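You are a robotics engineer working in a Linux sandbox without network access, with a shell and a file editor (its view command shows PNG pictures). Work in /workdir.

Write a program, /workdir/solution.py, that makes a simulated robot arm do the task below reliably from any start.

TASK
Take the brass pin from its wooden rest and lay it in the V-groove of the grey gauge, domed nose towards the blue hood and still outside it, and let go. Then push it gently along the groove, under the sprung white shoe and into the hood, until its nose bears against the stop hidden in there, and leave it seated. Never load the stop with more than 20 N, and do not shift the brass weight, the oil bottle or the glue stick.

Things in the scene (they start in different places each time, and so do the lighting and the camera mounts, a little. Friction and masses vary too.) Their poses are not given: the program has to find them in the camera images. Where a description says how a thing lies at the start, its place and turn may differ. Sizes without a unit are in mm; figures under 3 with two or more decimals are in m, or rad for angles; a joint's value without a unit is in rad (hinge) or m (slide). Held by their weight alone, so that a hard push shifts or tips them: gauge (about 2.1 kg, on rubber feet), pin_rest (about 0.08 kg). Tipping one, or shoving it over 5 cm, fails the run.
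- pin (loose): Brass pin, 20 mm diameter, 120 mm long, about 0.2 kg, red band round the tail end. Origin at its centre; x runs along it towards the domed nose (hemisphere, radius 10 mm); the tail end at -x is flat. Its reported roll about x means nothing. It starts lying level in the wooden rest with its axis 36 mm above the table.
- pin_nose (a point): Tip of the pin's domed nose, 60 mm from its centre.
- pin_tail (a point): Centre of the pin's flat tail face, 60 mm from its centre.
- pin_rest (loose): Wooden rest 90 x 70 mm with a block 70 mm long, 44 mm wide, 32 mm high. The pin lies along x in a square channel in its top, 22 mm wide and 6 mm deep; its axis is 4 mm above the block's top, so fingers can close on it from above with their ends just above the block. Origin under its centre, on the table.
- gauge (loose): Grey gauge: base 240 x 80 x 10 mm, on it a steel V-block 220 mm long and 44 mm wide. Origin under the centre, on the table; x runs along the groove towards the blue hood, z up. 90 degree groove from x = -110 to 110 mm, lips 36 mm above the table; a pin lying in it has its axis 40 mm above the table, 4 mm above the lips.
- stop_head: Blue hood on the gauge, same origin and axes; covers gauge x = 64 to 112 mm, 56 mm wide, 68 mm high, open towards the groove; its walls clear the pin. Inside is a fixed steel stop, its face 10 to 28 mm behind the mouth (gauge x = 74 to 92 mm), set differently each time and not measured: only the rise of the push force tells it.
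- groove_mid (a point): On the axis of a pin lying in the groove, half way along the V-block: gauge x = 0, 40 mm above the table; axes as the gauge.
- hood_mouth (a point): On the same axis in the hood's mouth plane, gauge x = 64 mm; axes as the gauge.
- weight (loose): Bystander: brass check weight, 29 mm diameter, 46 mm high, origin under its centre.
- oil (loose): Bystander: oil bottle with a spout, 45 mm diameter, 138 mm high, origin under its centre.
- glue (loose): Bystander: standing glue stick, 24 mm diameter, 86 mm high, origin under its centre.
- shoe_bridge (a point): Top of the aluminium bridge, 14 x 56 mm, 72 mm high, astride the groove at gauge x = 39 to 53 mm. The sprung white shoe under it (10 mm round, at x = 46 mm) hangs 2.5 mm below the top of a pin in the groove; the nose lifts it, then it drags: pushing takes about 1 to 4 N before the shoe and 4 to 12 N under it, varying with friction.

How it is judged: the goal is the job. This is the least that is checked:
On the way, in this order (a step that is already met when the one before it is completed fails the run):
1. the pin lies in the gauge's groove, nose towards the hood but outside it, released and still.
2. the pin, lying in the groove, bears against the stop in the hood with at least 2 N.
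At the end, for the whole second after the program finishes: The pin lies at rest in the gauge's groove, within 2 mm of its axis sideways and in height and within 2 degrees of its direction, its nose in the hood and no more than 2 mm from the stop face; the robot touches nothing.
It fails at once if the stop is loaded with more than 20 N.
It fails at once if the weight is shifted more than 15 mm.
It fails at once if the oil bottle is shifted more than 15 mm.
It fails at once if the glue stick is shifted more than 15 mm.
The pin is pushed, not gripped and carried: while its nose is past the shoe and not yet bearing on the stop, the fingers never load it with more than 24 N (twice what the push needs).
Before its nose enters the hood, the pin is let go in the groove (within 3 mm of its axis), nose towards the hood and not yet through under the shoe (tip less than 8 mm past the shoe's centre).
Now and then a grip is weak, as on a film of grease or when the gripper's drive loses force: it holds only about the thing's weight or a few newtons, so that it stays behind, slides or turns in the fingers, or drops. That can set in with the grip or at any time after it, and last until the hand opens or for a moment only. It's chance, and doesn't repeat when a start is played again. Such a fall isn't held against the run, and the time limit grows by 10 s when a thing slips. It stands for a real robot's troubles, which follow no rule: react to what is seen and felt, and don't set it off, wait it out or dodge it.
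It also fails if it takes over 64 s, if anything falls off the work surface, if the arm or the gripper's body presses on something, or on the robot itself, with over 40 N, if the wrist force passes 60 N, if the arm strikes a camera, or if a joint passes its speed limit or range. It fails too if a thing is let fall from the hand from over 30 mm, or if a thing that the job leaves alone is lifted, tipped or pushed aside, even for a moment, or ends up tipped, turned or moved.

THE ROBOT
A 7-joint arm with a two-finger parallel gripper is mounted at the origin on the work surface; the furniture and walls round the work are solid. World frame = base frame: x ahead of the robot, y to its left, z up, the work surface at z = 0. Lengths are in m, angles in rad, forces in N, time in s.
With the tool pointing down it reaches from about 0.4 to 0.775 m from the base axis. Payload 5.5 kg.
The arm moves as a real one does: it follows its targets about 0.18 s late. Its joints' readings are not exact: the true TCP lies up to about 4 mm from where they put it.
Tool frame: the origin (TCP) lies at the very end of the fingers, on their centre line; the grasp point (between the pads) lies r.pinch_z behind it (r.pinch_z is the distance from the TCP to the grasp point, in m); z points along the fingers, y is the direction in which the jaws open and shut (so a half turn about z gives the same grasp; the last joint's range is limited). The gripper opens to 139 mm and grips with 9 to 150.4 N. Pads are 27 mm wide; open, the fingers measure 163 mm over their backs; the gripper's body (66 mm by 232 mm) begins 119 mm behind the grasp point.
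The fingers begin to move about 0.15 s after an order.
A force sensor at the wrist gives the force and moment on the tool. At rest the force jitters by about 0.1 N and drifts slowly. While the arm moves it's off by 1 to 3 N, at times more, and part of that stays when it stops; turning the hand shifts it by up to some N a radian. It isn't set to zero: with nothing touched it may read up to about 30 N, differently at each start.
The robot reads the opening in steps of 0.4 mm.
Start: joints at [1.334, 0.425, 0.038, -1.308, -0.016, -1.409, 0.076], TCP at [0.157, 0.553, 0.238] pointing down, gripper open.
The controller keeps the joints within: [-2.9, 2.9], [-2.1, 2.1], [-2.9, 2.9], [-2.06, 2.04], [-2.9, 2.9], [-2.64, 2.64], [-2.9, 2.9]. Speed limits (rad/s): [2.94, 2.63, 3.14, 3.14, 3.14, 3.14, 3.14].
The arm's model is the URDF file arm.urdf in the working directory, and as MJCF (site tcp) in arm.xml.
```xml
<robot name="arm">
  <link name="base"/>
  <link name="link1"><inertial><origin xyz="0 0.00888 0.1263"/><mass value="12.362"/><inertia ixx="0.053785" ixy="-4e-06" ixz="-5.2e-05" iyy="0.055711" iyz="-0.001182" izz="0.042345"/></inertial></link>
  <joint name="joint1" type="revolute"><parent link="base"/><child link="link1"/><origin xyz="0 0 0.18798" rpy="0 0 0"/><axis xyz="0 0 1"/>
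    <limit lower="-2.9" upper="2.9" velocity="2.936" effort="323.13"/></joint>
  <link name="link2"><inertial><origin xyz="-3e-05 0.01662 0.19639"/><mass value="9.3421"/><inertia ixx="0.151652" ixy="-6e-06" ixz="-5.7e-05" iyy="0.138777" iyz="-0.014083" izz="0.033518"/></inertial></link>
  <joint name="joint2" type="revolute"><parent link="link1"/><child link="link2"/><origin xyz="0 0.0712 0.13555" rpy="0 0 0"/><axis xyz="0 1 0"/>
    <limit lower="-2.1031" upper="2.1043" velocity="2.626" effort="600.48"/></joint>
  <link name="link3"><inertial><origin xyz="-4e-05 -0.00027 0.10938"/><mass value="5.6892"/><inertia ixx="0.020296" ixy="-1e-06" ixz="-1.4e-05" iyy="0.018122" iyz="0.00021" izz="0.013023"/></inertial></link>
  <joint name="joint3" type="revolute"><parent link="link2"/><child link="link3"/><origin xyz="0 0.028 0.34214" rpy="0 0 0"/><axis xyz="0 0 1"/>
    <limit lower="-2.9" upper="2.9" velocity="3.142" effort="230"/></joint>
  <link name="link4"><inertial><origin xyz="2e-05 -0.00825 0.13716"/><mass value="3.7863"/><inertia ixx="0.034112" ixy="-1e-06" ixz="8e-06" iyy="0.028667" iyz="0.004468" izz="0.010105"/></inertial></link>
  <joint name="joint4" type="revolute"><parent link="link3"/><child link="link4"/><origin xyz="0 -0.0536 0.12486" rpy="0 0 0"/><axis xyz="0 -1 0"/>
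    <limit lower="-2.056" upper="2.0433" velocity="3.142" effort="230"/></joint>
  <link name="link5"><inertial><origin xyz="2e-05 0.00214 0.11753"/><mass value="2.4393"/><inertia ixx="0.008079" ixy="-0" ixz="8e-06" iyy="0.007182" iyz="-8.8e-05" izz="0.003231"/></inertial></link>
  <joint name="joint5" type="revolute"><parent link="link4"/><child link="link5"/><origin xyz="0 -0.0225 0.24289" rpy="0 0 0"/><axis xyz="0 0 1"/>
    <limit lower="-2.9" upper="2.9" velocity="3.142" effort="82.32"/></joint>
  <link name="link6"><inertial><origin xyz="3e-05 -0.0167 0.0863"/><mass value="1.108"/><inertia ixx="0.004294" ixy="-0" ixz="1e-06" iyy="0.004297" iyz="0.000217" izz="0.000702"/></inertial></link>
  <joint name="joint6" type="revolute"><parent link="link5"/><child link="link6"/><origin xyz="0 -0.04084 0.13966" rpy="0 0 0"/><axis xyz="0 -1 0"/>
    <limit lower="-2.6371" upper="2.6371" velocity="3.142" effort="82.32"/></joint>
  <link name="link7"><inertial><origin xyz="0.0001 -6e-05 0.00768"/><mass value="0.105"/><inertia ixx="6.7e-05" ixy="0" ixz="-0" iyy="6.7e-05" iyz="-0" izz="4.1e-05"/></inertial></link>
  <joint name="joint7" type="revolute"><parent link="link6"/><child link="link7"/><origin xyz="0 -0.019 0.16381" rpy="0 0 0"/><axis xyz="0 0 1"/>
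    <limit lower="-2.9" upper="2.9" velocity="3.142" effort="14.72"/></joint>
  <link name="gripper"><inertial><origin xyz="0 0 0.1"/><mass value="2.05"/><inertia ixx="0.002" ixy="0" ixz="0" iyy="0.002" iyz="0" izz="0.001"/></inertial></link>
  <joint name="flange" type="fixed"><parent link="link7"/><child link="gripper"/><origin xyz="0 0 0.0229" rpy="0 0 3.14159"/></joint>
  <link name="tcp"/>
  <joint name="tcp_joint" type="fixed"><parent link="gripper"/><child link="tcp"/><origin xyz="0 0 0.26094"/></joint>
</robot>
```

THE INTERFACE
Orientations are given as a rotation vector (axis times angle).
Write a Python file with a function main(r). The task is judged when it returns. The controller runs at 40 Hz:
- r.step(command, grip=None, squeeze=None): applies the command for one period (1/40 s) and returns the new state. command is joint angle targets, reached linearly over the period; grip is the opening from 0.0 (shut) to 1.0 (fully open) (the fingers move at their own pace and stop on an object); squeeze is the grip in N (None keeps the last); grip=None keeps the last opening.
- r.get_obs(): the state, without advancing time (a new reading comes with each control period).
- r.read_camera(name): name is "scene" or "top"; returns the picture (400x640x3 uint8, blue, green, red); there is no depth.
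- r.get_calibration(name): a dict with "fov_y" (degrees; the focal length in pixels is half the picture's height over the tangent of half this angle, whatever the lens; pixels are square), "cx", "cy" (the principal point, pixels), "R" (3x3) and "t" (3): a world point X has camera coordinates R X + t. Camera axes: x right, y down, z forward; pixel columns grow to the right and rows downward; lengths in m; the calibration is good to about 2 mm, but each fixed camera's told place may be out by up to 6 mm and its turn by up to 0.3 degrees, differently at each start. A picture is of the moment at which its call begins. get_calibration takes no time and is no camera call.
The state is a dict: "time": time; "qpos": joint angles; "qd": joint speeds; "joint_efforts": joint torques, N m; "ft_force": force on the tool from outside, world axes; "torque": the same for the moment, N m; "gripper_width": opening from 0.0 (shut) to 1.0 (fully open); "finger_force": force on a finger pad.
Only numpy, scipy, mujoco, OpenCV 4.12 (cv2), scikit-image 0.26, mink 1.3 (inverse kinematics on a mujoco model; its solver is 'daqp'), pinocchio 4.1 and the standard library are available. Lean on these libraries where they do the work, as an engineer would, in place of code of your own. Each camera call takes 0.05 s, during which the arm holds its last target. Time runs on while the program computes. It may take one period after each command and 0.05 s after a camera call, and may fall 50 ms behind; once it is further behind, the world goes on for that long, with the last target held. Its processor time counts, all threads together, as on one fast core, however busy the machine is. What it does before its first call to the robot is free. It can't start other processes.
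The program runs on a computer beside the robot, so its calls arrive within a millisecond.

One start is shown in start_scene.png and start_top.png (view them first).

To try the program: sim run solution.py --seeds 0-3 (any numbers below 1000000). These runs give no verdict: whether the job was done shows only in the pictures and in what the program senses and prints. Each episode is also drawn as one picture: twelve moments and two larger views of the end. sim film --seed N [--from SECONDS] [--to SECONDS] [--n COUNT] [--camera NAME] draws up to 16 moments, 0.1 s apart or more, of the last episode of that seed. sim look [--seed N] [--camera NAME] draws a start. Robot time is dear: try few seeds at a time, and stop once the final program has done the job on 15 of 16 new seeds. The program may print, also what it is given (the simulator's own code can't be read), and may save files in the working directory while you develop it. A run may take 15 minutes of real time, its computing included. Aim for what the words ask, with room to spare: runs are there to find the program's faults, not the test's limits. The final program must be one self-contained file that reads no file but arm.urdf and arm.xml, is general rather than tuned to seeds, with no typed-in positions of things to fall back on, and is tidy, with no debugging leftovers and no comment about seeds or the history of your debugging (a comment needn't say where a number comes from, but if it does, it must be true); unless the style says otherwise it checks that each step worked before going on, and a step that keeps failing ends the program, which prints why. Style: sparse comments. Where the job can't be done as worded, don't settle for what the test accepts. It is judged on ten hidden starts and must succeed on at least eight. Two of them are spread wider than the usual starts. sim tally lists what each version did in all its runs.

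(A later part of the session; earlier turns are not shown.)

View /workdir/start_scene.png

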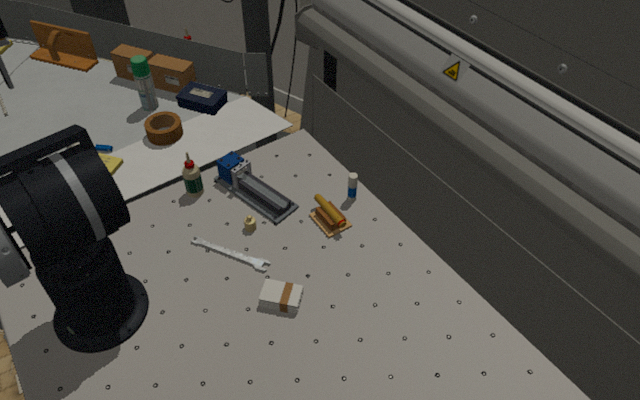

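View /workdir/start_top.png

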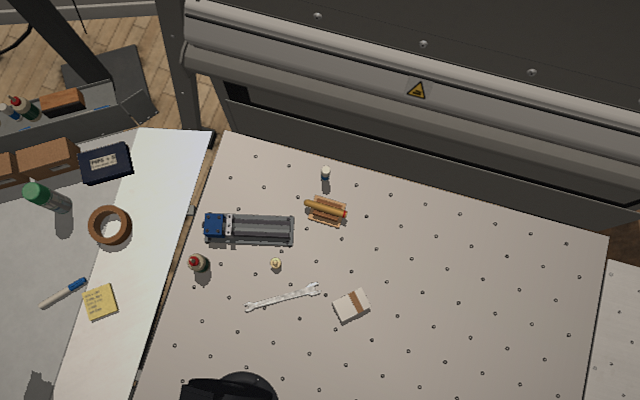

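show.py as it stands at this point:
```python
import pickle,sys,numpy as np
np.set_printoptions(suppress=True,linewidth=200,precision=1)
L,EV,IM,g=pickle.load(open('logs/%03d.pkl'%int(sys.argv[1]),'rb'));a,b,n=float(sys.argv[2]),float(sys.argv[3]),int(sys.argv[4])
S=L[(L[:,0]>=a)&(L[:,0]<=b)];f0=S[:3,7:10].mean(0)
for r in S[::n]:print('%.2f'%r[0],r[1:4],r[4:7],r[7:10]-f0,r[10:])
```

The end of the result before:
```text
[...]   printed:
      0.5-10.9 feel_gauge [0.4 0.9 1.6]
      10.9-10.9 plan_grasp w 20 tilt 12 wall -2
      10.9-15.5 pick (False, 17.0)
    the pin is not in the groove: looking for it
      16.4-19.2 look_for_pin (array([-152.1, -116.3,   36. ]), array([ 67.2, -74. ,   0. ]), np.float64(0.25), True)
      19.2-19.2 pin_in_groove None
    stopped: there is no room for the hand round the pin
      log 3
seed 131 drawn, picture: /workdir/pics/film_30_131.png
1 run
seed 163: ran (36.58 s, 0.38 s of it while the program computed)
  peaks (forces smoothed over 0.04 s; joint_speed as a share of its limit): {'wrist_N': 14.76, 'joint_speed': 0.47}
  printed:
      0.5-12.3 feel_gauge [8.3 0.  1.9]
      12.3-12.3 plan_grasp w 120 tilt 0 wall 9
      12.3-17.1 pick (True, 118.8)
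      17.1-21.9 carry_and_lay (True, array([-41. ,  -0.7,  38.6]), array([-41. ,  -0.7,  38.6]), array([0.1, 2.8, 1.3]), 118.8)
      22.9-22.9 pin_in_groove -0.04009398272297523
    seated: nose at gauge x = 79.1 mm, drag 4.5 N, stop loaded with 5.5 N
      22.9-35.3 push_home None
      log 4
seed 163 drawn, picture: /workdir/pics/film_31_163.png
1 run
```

```bash
cd /workdir; python show.py 3 13.8 16.4 2; echo; python show.py 2 25.5 36 8; echo;  python show.py 2 33.8 35.2 1; python show.py 2 21.6 24 3; python show.py 2 15.8 18.2 3
```

View /workdir/pics/film_29_11.png

View /workdir/pics/film_30_131.png

```text
13.81 [-150.3 -114.6   43.2] [-149.8 -114.1   46.1] [ 0.   0.1 -0.2] [36.  35.8  0. ]
13.86 [-150.4 -114.7   42.3] [-149.9 -114.2   45.2] [-0.1 -0.   0.1] [36.  35.8  0. ]
13.91 [-150.5 -114.8   41.5] [-150.1 -114.4   44.4] [ 0.  -0.3  0.2] [36.  35.8  0. ]
13.96 [-150.7 -115.    40.6] [-150.2 -114.5   43.5] [-0.  -0.2  0.2] [36.  35.8  0. ]
14.01 [-150.8 -115.1   39.7] [-150.4 -114.7   42.7] [-0.3 -0.2  0. ] [36.  35.8  0. ]
14.06 [-151.  -115.2   38.9] [-150.5 -114.8   41.8] [-0.3 -0.3  0.2] [36.  35.8  0. ]
14.11 [-151.1 -115.4   38. ] [-150.6 -115.    41. ] [-0.4 -0.2  0.3] [36.  35.8  0. ]
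14.16 [-151.2 -115.5   37.1] [-150.8 -115.1   40.1] [-0.2  0.   0.5] [36.  35.8  0. ]
14.21 [-151.4 -115.6   36.3] [-150.9 -115.2   39.2] [-0.4 -0.2  0.3] [36.  35.8  0. ]
14.26 [-151.5 -115.7   35.4] [-151.  -115.3   38.3] [-0.3  0.1  0.2] [36.  35.8  0. ]
14.31 [-151.7 -115.9   34.5] [-151.2 -115.4   37.4] [-0.4 -0.3  0.2] [36.  35.8  0. ]
14.36 [-151.7 -115.9   34.5] [-151.3 -115.6   36.6] [-0.4 -0.4  0.1] [36.  35.8  0. ]
14.41 [-151.7 -115.9   34.5] [-151.5 -115.7   35.8] [2.  1.8 9.9] [36.  35.8  5.5]
14.46 [-151.4 -115.6   36.3] [-151.6 -115.7   35.4] [ 7.6  6.5 33. ] [34.  36.2 17.3]
14.51 [-151.4 -115.6   36.3] [-151.6 -115.7   35.4] [ 7.6  6.4 31.8] [32.  36.2 16.5]
14.56 [-151.4 -115.6   36.3] [-151.6 -115.8   35.4] [ 7.3  6.1 30. ] [30.  36.2 15.6]
14.61 [-151.4 -115.6   36.3] [-151.6 -115.8   35.4] [ 4.5  3.1 18.5] [28.  35.1  9.7]
14.66 [-151.4 -115.6   36.3] [-151.6 -115.7   35.4] [ 2.6  1.8 10.2] [26.  33.3  5.4]
14.71 [-151.4 -115.6   36.3] [-151.6 -115.7   35.4] [1.  0.7 3.2] [24.  31.6  1.7]
14.76 [-151.4 -115.6   36.3] [-151.6 -115.7   35.4] [0.2 0.1 0.6] [22.  29.4  0.2]
14.81 [-151.4 -115.6   36.3] [-151.6 -115.7   35.4] [0.3 0.1 0.5] [20.  27.3  0.2]
14.86 [-151.4 -115.6   36.3] [-151.6 -115.7   35.4] [0.2 0.3 0.7] [18.  25.5  0.2]
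14.91 [-151.4 -115.6   36.3] [-151.6 -115.7   35.4] [-1.  -1.   2.7] [16.  23.4  1.1]
14.96 [-151.4 -115.6   36.3] [-151.6 -115.7   35.4] [-1.4 -1.1  2.4] [14.  21.6  1. ]
15.01 [-151.4 -115.6   36.3] [-151.6 -115.8   35.5] [-1.7 -1.4  3.5] [12.  19.5  1.9]
15.06 [-151.4 -115.6   36.3] [-151.6 -115.7   35.6] [-0.4 -0.5 -1. ] [12.  18.8  8.7]
15.11 [-151.4 -115.6   36.3] [-151.6 -115.6   35.7] [-0.5 -0.3 -1.7] [12.  18.8  8.6]
15.16 [-151.4 -115.6   36.3] [-151.6 -115.5   35.8] [-0.3 -0.1 -1.7] [12.  18.8  8.6]
15.21 [-151.4 -115.6   36.3] [-151.6 -115.5   35.9] [0.4 1.6 4.9] [12.  18.8 10.6]
15.26 [-151.4 -115.6   36.3] [-151.6 -115.6   36.1] [0.1 0.9 8.7] [12.  18.4 16.6]
15.31 [-151.4 -115.6   36.3] [-151.7 -115.8   36.4] [-0.1  0.9 15.7] [12.  17.4 40.5]
15.36 [-151.4 -115.6   36.3] [-151.7 -115.9   36.6] [-1.3  0.9  5.6] [12.  17.  38.8]
15.41 [-151.4 -115.6   36.3] [-151.7 -115.8   36.6] [-1.1  0.5  5. ] [12.  17.  38.7]
15.46 [-151.4 -115.6   36.3] [-151.7 -115.9   36.7] [-1.2  0.5  4.8] [12.  17.  38.7]
15.51 [-151.4 -115.6   36.3] [-151.7 -115.9   36.7] [-1.2 -0.2  5.2] [27.  18.1  9.3]
15.56 [-151.4 -115.6   36.3] [-151.7 -115.9   36.7] [-1.2 -0.3  5.2] [27.  18.1  9.3]
15.61 [-151.4 -115.6   36.3] [-151.7 -115.9   36.7] [-1.3 -0.2  5.2] [27.  18.1  9.3]
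15.66 [-151.4 -115.6   36.3] [-151.6 -115.8   36.6] [-0.3 -0.3  0.3] [27.  23.1  0. ]
15.71 [-151.4 -115.6   36.3] [-151.6 -115.8   36.6] [-0.  -0.3  0.3] [27.  25.5  0. ]
15.76 [-151.4 -115.6   36.3] [-151.6 -115.8   36.6] [-0.  -0.2  0.2] [27.  26.6  0. ]
15.81 [-151.4 -115.6   36.3] [-151.6 -115.8   36.6] [-0.2 -0.2 -0. ] [27. 27.  0.]
15.86 [-151.4 -115.6   36.3] [-151.5 -115.8   36.6] [-0.2 -0.1  0. ] [27. 27.  0.]
15.91 [-151.4 -115.6   36.3] [-151.5 -115.8   36.6] [-0.3 -0.1  0.1] [27. 27.  0.]
15.96 [-151.3 -115.5   36.8] [-151.5 -115.7   36.6] [-0.1 -0.2  0.1] [27. 27.  0.]
16.01 [-150.8 -115.1   39.6] [-151.5 -115.6   36.6] [-0.1 -0.3  0.2] [27. 27.  0.]
16.06 [-149.9 -114.2   45.5] [-151.5 -115.3   36.5] [-0.3 -0.8 -0.3] [27. 27.  0.]
16.11 [-148.5 -113.    53.7] [-151.4 -114.3   36.9] [-0.6 -0.9 -1.2] [27. 27.  0.]
16.16 [-147.  -111.7   62.8] [-151.1 -112.7   38.7] [-0.6 -0.2 -2. ] [27. 27.  0.]
16.21 [-145.7 -110.4   71. ] [-150.3 -111.3   43. ] [-0.4 -0.4 -2.4] [27. 27.  0.]
16.26 [-144.7 -109.6   76.8] [-149.3 -110.6   50. ] [-0.1  0.1 -1.6] [27. 27.  0.]
16.31 [-144.3 -109.1   79.7] [-148.  -110.6   58.7] [-0.1 -0.1 -0.4] [27. 27.  0.]
16.36 [-144.2 -109.1   80.2] [-146.7 -111.1   67.7] [0.1 0.3 1.1] [27. 27.  0.]

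25.52 [-113.4   -0.    56. ] [-113.6    0.    55.9] [ 0.2 -0.1 -0.1] [0.  0.4 0. ]
25.72 [-113.4   -0.    52.8] [-113.3   -0.2   55.7] [ 0.3 -0.1  0.2] [0.  0.4 0. ]
25.92 [-113.4   -0.    49.2] [-113.2   -0.3   52.8] [ 0.1 -0.2  0. ] [0.  0.4 0. ]
26.12 [-113.4   -0.    45.6] [-113.2    0.    48.6] [ 0.  -0.1 -0.1] [0.  0.4 0. ]
26.32 [-113.4   -0.    42. ] [-113.1   -0.    45.1] [-0.3 -0.   0.2] [0.  0.4 0. ]
26.52 [-113.4   -0.    38.4] [-113.1   -0.    41.5] [-0.  -0.2  0.1] [0.  0.4 0. ]
26.72 [-113.4   -0.    38. ] [-113.1    0.1   38.3] [-0.1 -0.1 -0.3] [0.  0.4 0. ]
26.92 [-110.6    0.    38. ] [-113.1    0.1   37.9] [-0.3 -0.3 -0. ] [0.  0.4 0. ]
27.12 [-107.8    0.    38. ] [-110.8    0.2   37.7] [-1.   0.1  0.9] [0.  0.4 0.4]
27.32 [-105.    0.   38.] [-107.5    0.2   37.5] [-1.  -0.1  0.7] [0.  0.4 0.4]
27.52 [-102.2    0.    38. ] [-104.5    0.3   37.3] [-1.   0.   0.2] [0.  0.4 0.4]
27.72 [-99.4   0.   38. ] [-101.7    0.1   37.8] [-0.7 -0.2 -0.5] [0.  0.4 0.2]
27.92 [-96.6   0.   38. ] [-98.9  -0.   38. ] [-0.8 -0.3 -0.6] [0.  0.4 0.2]
28.12 [-93.9   0.   38. ] [-96.1  -0.   38. ] [-0.6  0.  -0.3] [0.  0.4 0.3]
28.32 [-91.7   0.   38. ] [-93.5  -0.   38. ] [-0.7  0.1 -0.3] [0.  0.4 0.2]
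28.52 [-90.   0.  38.] [-91.4  -0.   38. ] [-0.4 -0.1 -0.4] [0.  0.4 0.3]
28.72 [-88.4   0.   38. ] [-89.7   0.   38. ] [-0.4 -0.  -0.5] [0.  0.4 0.3]
28.92 [-86.8   0.   38. ] [-88.1  -0.   38. ] [-0.5 -0.4 -0.5] [0.  0.4 0.3]
29.12 [-85.2   0.   38. ] [-86.6  -0.   38. ] [-0.5 -0.2 -0.6] [0.  0.4 0.3]
29.32 [-83.6   0.   38. ] [-85.   0.  38.] [-0.6 -0.1 -0.3] [0.  0.4 0.3]
29.52 [-82.   0.  38.] [-83.5   0.   38. ] [-2.8 -0.2 -0.1] [0.  0.4 1.3]
29.72 [-80.4   0.   38. ] [-82.4   0.1  38.1] [-4.  -0.1 -0.1] [0.  0.4 1.8]
29.92 [-78.8   0.   38. ] [-80.6   0.1  38.1] [-3.3 -0.2  0. ] [0.  0.4 1.6]
30.12 [-77.2  -0.   38. ] [-78.9   0.   38. ] [-3.   0.1 -0.1] [0.  0.4 1.5]
30.32 [-75.6  -0.   38. ] [-77.3   0.   38.1] [-2.9  0.3 -0. ] [0.  0.4 1.3]
30.52 [-74.  -0.  38.] [-75.5   0.   38. ] [-2.2  0.3  0.1] [0.  0.4 1.2]
30.72 [-72.4  -0.   38. ] [-73.8   0.   38. ] [-2.3  0.3  0.2] [0.  0.4 1.1]
30.92 [-70.8  -0.   38. ] [-72.2   0.   38. ] [-2.4  0.2  0.3] [0.  0.4 1.2]
31.12 [-69.2  -0.   38. ] [-70.6   0.   38. ] [-2.5  0.5  0.2] [0.  0.4 1.2]
31.32 [-67.6  -0.   38. ] [-69.    0.1  38. ] [-2.5  0.4  0.3] [0.  0.4 1.2]
31.52 [-66.  -0.  38.] [-67.4   0.1  38. ] [-2.4  0.4  0.1] [0.  0.4 1.2]
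31.72 [-64.6  -0.   38. ] [-65.8   0.   38. ] [-2.5  0.7  0.5] [0.  0.4 1.2]
31.92 [-63.4  -0.   38. ] [-64.4   0.   38. ] [-2.4  0.5  0.2] [0.  0.4 1.2]
32.12 [-62.5  -0.   38. ] [-63.3   0.   38. ] [-2.5  0.6  0.4] [0.  0.4 1.2]
32.32 [-61.6  -0.   38. ] [-62.3   0.   38. ] [-2.6  0.3  0.1] [0.  0.4 1.2]
32.52 [-60.9  -0.   38. ] [-61.5   0.1  38. ] [-2.5  0.7 -0. ] [0.  0.4 1.2]
32.72 [-60.2  -0.   38. ] [-60.8   0.1  38. ] [-2.4  0.4  0.1] [0.  0.4 1.2]
32.92 [-59.5  -0.   38. ] [-60.1   0.1  38. ] [-2.3  0.4  0. ] [0.  0.4 1.2]
33.12 [-58.8  -0.   38. ] [-59.4   0.1  38. ] [-2.5  0.6  0.1] [0.  0.4 1.2]
33.32 [-58.1  -0.   38. ] [-58.7   0.1  38. ] [-2.4  0.1 -0.1] [0.  0.4 1.1]
33.52 [-57.4   0.   38. ] [-58.   -0.   38.1] [-2.3  0.8 -0. ] [0.  0.4 1.2]
33.72 [-56.7   0.   38. ] [-57.3  -0.1  38.1] [-2.5  0.9 -0. ] [0.  0.4 1.1]
33.92 [-56.   0.  38.] [-56.6  -0.2  38.2] [-2.5  0.8 -0.1] [0.  0.4 1.1]
34.12 [-55.3   0.   38. ] [-55.8  -0.2  38.2] [-2.5  0.8 -0.2] [0.  0.4 1.1]
34.32 [-54.6   0.   38. ] [-55.1  -0.2  38.2] [-2.3  0.8 -0.3] [0.  0.4 1.1]
34.52 [-53.9   0.   38. ] [-54.8  -0.2  38.2] [-6.1  0.9 -0.5] [0.  0.4 2.9]
34.72 [-53.8   0.   38. ] [-54.7  -0.2  38.3] [-7.9  0.7 -0.6] [0.  0.4 3.8]
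34.92 [-53.8   0.   38. ] [-54.7  -0.2  38.3] [-8.   0.6 -0.7] [0.  0.4 3.9]
35.12 [-59.8  -0.   38. ] [-54.7  -0.2  38.3] [-7.5  0.6 -0.6] [0.  0.4 3.8]
35.32 [-61.8   0.   41.1] [-58.5  -0.3  38.2] [-0.6 -0.2 -0.4] [0.  0.4 0. ]
35.52 [-61.8   0.   75.9] [-61.1   1.8  44.5] [ 0.1 -0.  -3.2] [0.  0.4 0. ]
35.72 [-61.8   0.   97.9] [-61.1  -0.6  80.8] [0.6 0.2 1.9] [0.  0.4 0. ]
35.92 [-61.8   0.   98. ] [-61.   -1.1  97.7] [-0.1 -0.4  0.7] [0.  0.4 0. ]

33.82 [-56.4   0.   38. ] [-56.9  -0.2  38.1] [ 0. -0.  0.] [0.  0.4 1.1]
33.84 [-56.3   0.   38. ] [-56.8  -0.1  38.1] [0.1 0.1 0. ] [0.  0.4 1.1]
33.87 [-56.2   0.   38. ] [-56.7  -0.2  38.1] [-0.1 -0.1 -0. ] [0.  0.4 1.1]
33.89 [-56.1   0.   38. ] [-56.6  -0.2  38.2] [-0.2 -0.  -0. ] [0.  0.4 1.1]
33.92 [-56.   0.  38.] [-56.6  -0.2  38.2] [-0.1 -0.1  0.1] [0.  0.4 1.1]
33.94 [-55.9   0.   38. ] [-56.5  -0.2  38.2] [ 0.1 -0.   0.1] [0.  0.4 1.1]
33.97 [-55.8   0.   38. ] [-56.4  -0.2  38.2] [ 0.1 -0.   0.2] [0.  0.4 1.1]
33.99 [-55.8   0.   38. ] [-56.3  -0.2  38.2] [0.1 0.  0.2] [0.  0.4 1.1]
34.02 [-55.7   0.   38. ] [-56.2  -0.2  38.2] [-0.1 -0.1  0. ] [0.  0.4 1.1]
34.04 [-55.6   0.   38. ] [-56.1  -0.2  38.2] [-0.1 -0.  -0. ] [0.  0.4 1.1]
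34.07 [-55.5   0.   38. ] [-56.   -0.2  38.2] [-0.1 -0.1 -0.2] [0.  0.4 1.1]
34.09 [-55.4   0.   38. ] [-55.9  -0.2  38.2] [-0.  -0.1 -0.1] [0.  0.4 1.1]
34.12 [-55.3   0.   38. ] [-55.8  -0.2  38.2] [-0.1 -0.1 -0. ] [0.  0.4 1.1]
34.14 [-55.2   0.   38. ] [-55.8  -0.2  38.2] [-0.2 -0.2 -0.1] [0.  0.4 1.1]
34.17 [-55.1   0.   38. ] [-55.7  -0.2  38.2] [-0.1 -0.1 -0.2] [0.  0.4 1.1]
34.19 [-55.1   0.   38. ] [-55.6  -0.2  38.2] [-0.  -0.2 -0.2] [0.  0.4 1.1]
34.22 [-55.   0.  38.] [-55.5  -0.2  38.2] [ 0.1 -0.2 -0. ] [0.  0.4 1.1]
34.24 [-54.9   0.   38. ] [-55.4  -0.2  38.2] [-0.  -0.1  0. ] [0.  0.4 1.1]
34.27 [-54.8   0.   38. ] [-55.3  -0.2  38.2] [-0.1 -0.2 -0.1] [0.  0.4 1.1]
34.29 [-54.7   0.   38. ] [-55.2  -0.2  38.2] [ 0.1 -0.2 -0.1] [0.  0.4 1.1]
34.32 [-54.6   0.   38. ] [-55.1  -0.2  38.2] [ 0.1 -0.1 -0.1] [0.  0.4 1.1]
34.34 [-54.5   0.   38. ] [-55.1  -0.2  38.2] [-0.4 -0.2 -0.3] [0.  0.4 1.3]
34.37 [-54.4   0.   38. ] [-55.   -0.2  38.2] [-1.1 -0.1 -0.1] [0.  0.4 1.6]
34.39 [-54.4   0.   38. ] [-54.9  -0.2  38.2] [-1.5 -0.1 -0.2] [0.  0.4 1.9]
34.42 [-54.3   0.   38. ] [-54.9  -0.2  38.2] [-2.3  0.1 -0.3] [0.  0.4 2.3]
34.44 [-54.2   0.   38. ] [-54.9  -0.2  38.2] [-2.6 -0.  -0.3] [0.  0.4 2.6]
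34.47 [-54.1   0.   38. ] [-54.8  -0.2  38.2] [-3.2  0.  -0. ] [0.  0.4 2.7]
34.49 [-54.   0.  38.] [-54.8  -0.2  38.2] [-3.3  0.1 -0.1] [0.  0.4 2.8]
34.52 [-53.9   0.   38. ] [-54.8  -0.2  38.2] [-3.7  0.  -0.3] [0.  0.4 2.9]
34.54 [-53.8   0.   38. ] [-54.8  -0.3  38.2] [-3.9 -0.  -0.1] [0.  0.4 3.1]
34.57 [-53.8   0.   38. ] [-54.8  -0.3  38.2] [-4.2  0.2 -0.3] [0.  0.4 3.2]
34.59 [-53.8   0.   38. ] [-54.8  -0.3  38.2] [-4.7  0.1 -0.3] [0.  0.4 3.4]
34.62 [-53.8   0.   38. ] [-54.7  -0.2  38.2] [-4.9 -0.1 -0.2] [0.  0.4 3.5]
34.64 [-53.8   0.   38. ] [-54.7  -0.2  38.3] [-5.1 -0.3 -0.5] [0.  0.4 3.6]
34.67 [-53.8   0.   38. ] [-54.7  -0.2  38.3] [-5.3 -0.2 -0.5] [0.  0.4 3.7]
34.69 [-53.8   0.   38. ] [-54.7  -0.2  38.3] [-5.2 -0.1 -0.5] [0.  0.4 3.8]
34.72 [-53.8   0.   38. ] [-54.7  -0.2  38.3] [-5.4 -0.2 -0.4] [0.  0.4 3.8]
34.74 [-53.8   0.   38. ] [-54.7  -0.2  38.3] [-5.3 -0.2 -0.6] [0.  0.4 3.9]
34.77 [-53.8   0.   38. ] [-54.7  -0.2  38.3] [-5.5 -0.4 -0.4] [0.  0.4 3.9]
34.79 [-53.8   0.   38. ] [-54.7  -0.2  38.3] [-5.3 -0.3 -0.6] [0.  0.4 3.9]
34.82 [-53.8   0.   38. ] [-54.7  -0.2  38.3] [-5.5 -0.3 -0.5] [0.  0.4 3.9]
34.84 [-53.8   0.   38. ] [-54.7  -0.2  38.3] [-5.5 -0.3 -0.5] [0.  0.4 3.9]
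34.87 [-53.8   0.   38. ] [-54.7  -0.2  38.3] [-5.4 -0.3 -0.4] [0.  0.4 3.9]
34.89 [-53.8   0.   38. ] [-54.7  -0.2  38.3] [-5.4 -0.3 -0.5] [0.  0.4 3.9]
34.92 [-53.8   0.   38. ] [-54.7  -0.2  38.3] [-5.5 -0.3 -0.5] [0.  0.4 3.9]
34.94 [-53.8   0.   38. ] [-54.7  -0.2  38.3] [-5.6 -0.3 -0.6] [0.  0.4 3.9]
34.97 [-53.9  -0.   38. ] [-54.7  -0.2  38.3] [-5.5 -0.3 -0.5] [0.  0.4 3.9]
34.99 [-54.2  -0.   38. ] [-54.7  -0.2  38.3] [-5.5 -0.1 -0.7] [0.  0.4 3.9]
35.02 [-54.9  -0.   38. ] [-54.7  -0.2  38.3] [-5.4 -0.3 -0.6] [0.  0.4 3.9]
35.04 [-55.9  -0.   38. ] [-54.7  -0.2  38.3] [-5.4 -0.4 -0.5] [0.  0.4 3.9]
35.07 [-57.2  -0.   38. ] [-54.7  -0.2  38.3] [-5.6 -0.4 -0.5] [0.  0.4 3.9]
35.09 [-58.5  -0.   38. ] [-54.7  -0.2  38.3] [-5.5 -0.4 -0.4] [0.  0.4 3.9]
35.12 [-59.8  -0.   38. ] [-54.7  -0.2  38.3] [-5.1 -0.3 -0.4] [0.  0.4 3.8]
35.14 [-60.8  -0.   38. ] [-54.8  -0.2  38.3] [-2.1 -0.4 -0.6] [0.  0.4 2.4]
35.17 [-61.5  -0.   38. ] [-54.9  -0.2  38.2] [ 1.7 -0.5 -0.5] [0.  0.4 0.5]
35.19 [-61.8  -0.   38. ] [-55.1  -0.2  38.2] [ 2.9 -0.9 -0.1] [0.  0.4 0. ]
21.62 [-41.   0.  45.] [-41.1   0.7  44.5] [-0.   0.1  0. ] [112.  119.2  40. ]
21.69 [-41.    0.   44.8] [-41.1   0.3  44.5] [-0.1 -0.1  0.2] [112.  119.2  40. ]
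21.77 [-41.    0.   44.4] [-41.1   0.1  44.5] [0.  0.  0.1] [112.  119.2  40. ]
21.84 [-41.    0.   43.9] [-41.1   0.1  44.4] [-0.   0.   0.2] [112.  119.2  40. ]
21.92 [-41.    0.   43.5] [-41.1   0.1  44.2] [ 0.2 -0.   0.1] [112.  119.2  40. ]
21.99 [-41.   0.  43.] [-41.1  -0.   44.1] [0.1 0.  0.2] [112.  119.2  40. ]
22.07 [-41.    0.   42.6] [-41.1  -0.2  43.9] [ 0.  -0.1  0.1] [112.  119.2  40. ]
22.14 [-41.    0.   42.1] [-41.   -0.3  43.8] [-0.  -0.   0.1] [112.  119.2  40. ]
22.22 [-41.    0.   41.7] [-41.   -0.4  43.6] [-0.1 -0.1  0.4] [112.  119.2  40. ]
22.29 [-41.    0.   41.2] [-41.   -0.4  43.2] [ 0.2 -0.1 -0.1] [112.  119.2  40. ]
22.37 [-41.    0.   40.8] [-41.   -0.3  42.5] [-0.1 -0.1  0.1] [112.  119.2  40. ]
22.44 [-41.    0.   40.3] [-40.9  -0.2  41.7] [ 0.1 -0.3 -0. ] [112.  119.2  40. ]
22.52 [-41.    0.   39.9] [-40.9  -0.   41. ] [ 0.1 -0.2  0.1] [112.  119.2  40. ]
22.59 [-41.    0.   39.4] [-40.9  -0.   40.5] [ 0.1 -0.2  0.1] [112.  119.2  40. ]
22.67 [-41.   0.  39.] [-40.9  -0.   40. ] [-0.1 -0.1  0.1] [112.  119.2  40. ]
22.74 [-41.    0.   38.5] [-40.9  -0.   39.6] [-0.1 -0.   0. ] [112.  119.2  40. ]
22.82 [-41.    0.   38.1] [-40.9  -0.   39.1] [-0.2 -0.2  0.3] [112.  119.2  40. ]
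22.89 [-41.    0.   37.6] [-40.9  -0.   38.7] [-0.  -0.2  0. ] [112.  119.2  40. ]
22.97 [-41.    0.   37.2] [-40.9   0.1  38.2] [0.2 1.  2.3] [112.  119.2  40. ]
23.04 [-41.    0.   38.7] [-41.    0.4  37.8] [0.1 2.8 3.8] [112.  119.2  40. ]
23.12 [-41.    0.   38.7] [-41.    0.5  37.8] [0.  2.3 4.7] [112.  119.2  40. ]
23.19 [-41.    0.3  38.4] [-41.    0.5  37.8] [0.  2.2 4.7] [112.  119.2  40. ]
23.27 [-41.    0.6  38.1] [-41.    0.5  37.8] [0.  2.2 4.7] [112.  119.2  40. ]
23.34 [-41.    0.9  37.8] [-41.    0.5  37.7] [0.3 1.1 5.5] [112.  119.2  40. ]
23.42 [-41.    0.4  38.3] [-40.9   0.5  37.5] [0.9 0.3 6.5] [127.  119.6   9. ]
23.49 [-41.    0.4  38.3] [-40.9   0.5  37.6] [-0.3 -0.1  3.2] [127.  119.9   9. ]
23.57 [-41.    0.4  38.3] [-40.9   0.5  37.7] [-0.2 -0.2  2.2] [127.  123.8   0. ]
23.64 [-41.    0.4  38.3] [-40.8   0.4  37.7] [-0.1 -0.1  2.3] [127.  126.3   0. ]
23.72 [-41.    0.4  38.3] [-40.8   0.4  37.9] [0.2 0.  2.3] [127. 127.   0.]
23.79 [-41.    0.4  38.3] [-40.8   0.3  38. ] [-0.  -0.   2.1] [127. 127.   0.]
23.87 [-41.    0.4  38.8] [-40.8   0.3  38. ] [-0.  -0.1  2.2] [127. 127.   0.]
23.94 [-41.    0.4  44.4] [-40.8   0.3  38.1] [ 0.2 -0.5  2.1] [127. 127.   0.]
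15.82 [-350.6   17.9   50.6] [-349.6   17.6   52.8] [-0.1 -0.1 -0.1] [137.  136.9   0. ]
15.89 [-350.7   17.8   49.2] [-350.    17.4   52.7] [-0.2  0.   0.1] [137.  136.9   0. ]
15.97 [-350.9   17.6   47.9] [-350.5   17.    52.4] [-0.1 -0.1  0.3] [137.  136.9   0. ]
16.04 [-351.    17.4   46.6] [-350.7   16.9   51.3] [ 0.3 -0.   0.1] [137.  136.9   0. ]
16.12 [-351.1   17.2   45.3] [-350.9   17.    49.4] [ 0.1 -0.  -0.3] [137.  136.9   0. ]
16.19 [-351.3   17.    44. ] [-351.    17.2   47.4] [0.1 0.2 0. ] [137.  136.9   0. ]
16.27 [-351.4   16.8   42.7] [-351.1   17.2   45.7] [-0.3 -0.1 -0.4] [137.  136.9   0. ]
16.34 [-351.6   16.6   41.4] [-351.2   17.1   44.3] [-0.  -0.3 -0.2] [137.  136.9   0. ]
16.42 [-351.7   16.5   40. ] [-351.4   16.9   43. ] [ 0.3  0.4 -0.2] [137.  136.9   0. ]
16.49 [-351.8   16.3   38.7] [-351.5   16.6   41.7] [-0.3  0.1 -0.3] [137.  136.9   0. ]
16.57 [-352.    16.1   37.4] [-351.7   16.4   40.4] [-0.1 -0.  -0.1] [137.  136.9   0. ]
16.64 [-352.1   15.9   36.1] [-351.8   16.3   39.1] [ 0.2  0.2 -0. ] [137.  136.9   0. ]
16.72 [-352.3   15.7   34.8] [-351.9   16.1   37.8] [-0.1  0.4  0.2] [137.  136.9   0. ]
16.79 [-352.4   15.5   33.5] [-352.1   15.9   36.4] [-0.2  0.3 -0.2] [137.  136.9   0. ]
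16.87 [-352.4   15.5   33. ] [-352.2   15.7   35.1] [0.2 0.1 0.2] [137.  136.9   0. ]
16.94 [-352.4   15.5   33. ] [-352.3   15.6   33.9] [ 0.1 -0.1 -0.3] [137.  136.9   0. ]
17.02 [-352.4   15.5   33. ] [-352.3   15.7   33.1] [-0.2 -0.  -0.5] [136.  136.9   0. ]
17.09 [-352.4   15.5   33. ] [-352.4   15.6   32.9] [ 0.1  0.  -0.2] [133.  136.9   0. ]
17.17 [-352.4   15.5   33. ] [-352.4   15.5   32.9] [-0.3 -0.  -0. ] [130.  136.6   0. ]
17.24 [-352.4   15.5   33. ] [-352.4   15.5   32.9] [0.1 0.1 0.1] [127.  134.1   0. ]
17.32 [-352.4   15.5   33. ] [-352.4   15.5   33. ] [-0.1  0.2 -0.1] [124.  131.3   0. ]
17.39 [-352.4   15.5   33. ] [-352.4   15.5   33. ] [-0.1  0.  -0.2] [121.  128.4   0. ]
17.47 [-352.4   15.5   33. ] [-352.4   15.5   32.9] [-0.2  0.2 -0.2] [118.  125.6   0. ]
17.54 [-352.4   15.5   33. ] [-352.4   15.5   33. ] [-0.6  0.3 -0.1] [115.  122.4   0.3]
17.62 [-352.4   15.5   33. ] [-352.4   15.5   33. ] [-0.3  0.2 -0.1] [112.  119.9   9.1]
17.69 [-352.4   15.5   33. ] [-352.4   15.5   33. ] [-0.5  0.4 -0. ] [112.  119.9   9. ]
17.77 [-352.4   15.5   33. ] [-352.4   15.5   33. ] [-0.5  0.4  0.1] [112.  119.9   9. ]
17.84 [-352.4   15.5   33. ] [-352.5   15.5   33. ] [-0.9  0.3  0.4] [112.  119.2  40. ]
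17.92 [-352.4   15.5   33. ] [-352.5   15.5   33. ] [-0.7  0.6  0.9] [112.  119.2  40. ]
17.99 [-352.4   15.5   33. ] [-352.5   15.5   33. ] [-0.8  0.6  0.9] [112.  119.2  40. ]
18.07 [-352.4   15.5   33. ] [-352.5   15.5   33. ] [-0.8  0.4  0.9] [112.  119.2  40. ]
18.14 [-352.4   15.5   33.5] [-352.5   15.5   33. ] [-0.7  0.6  1. ] [112.  119.2  40. ]
```

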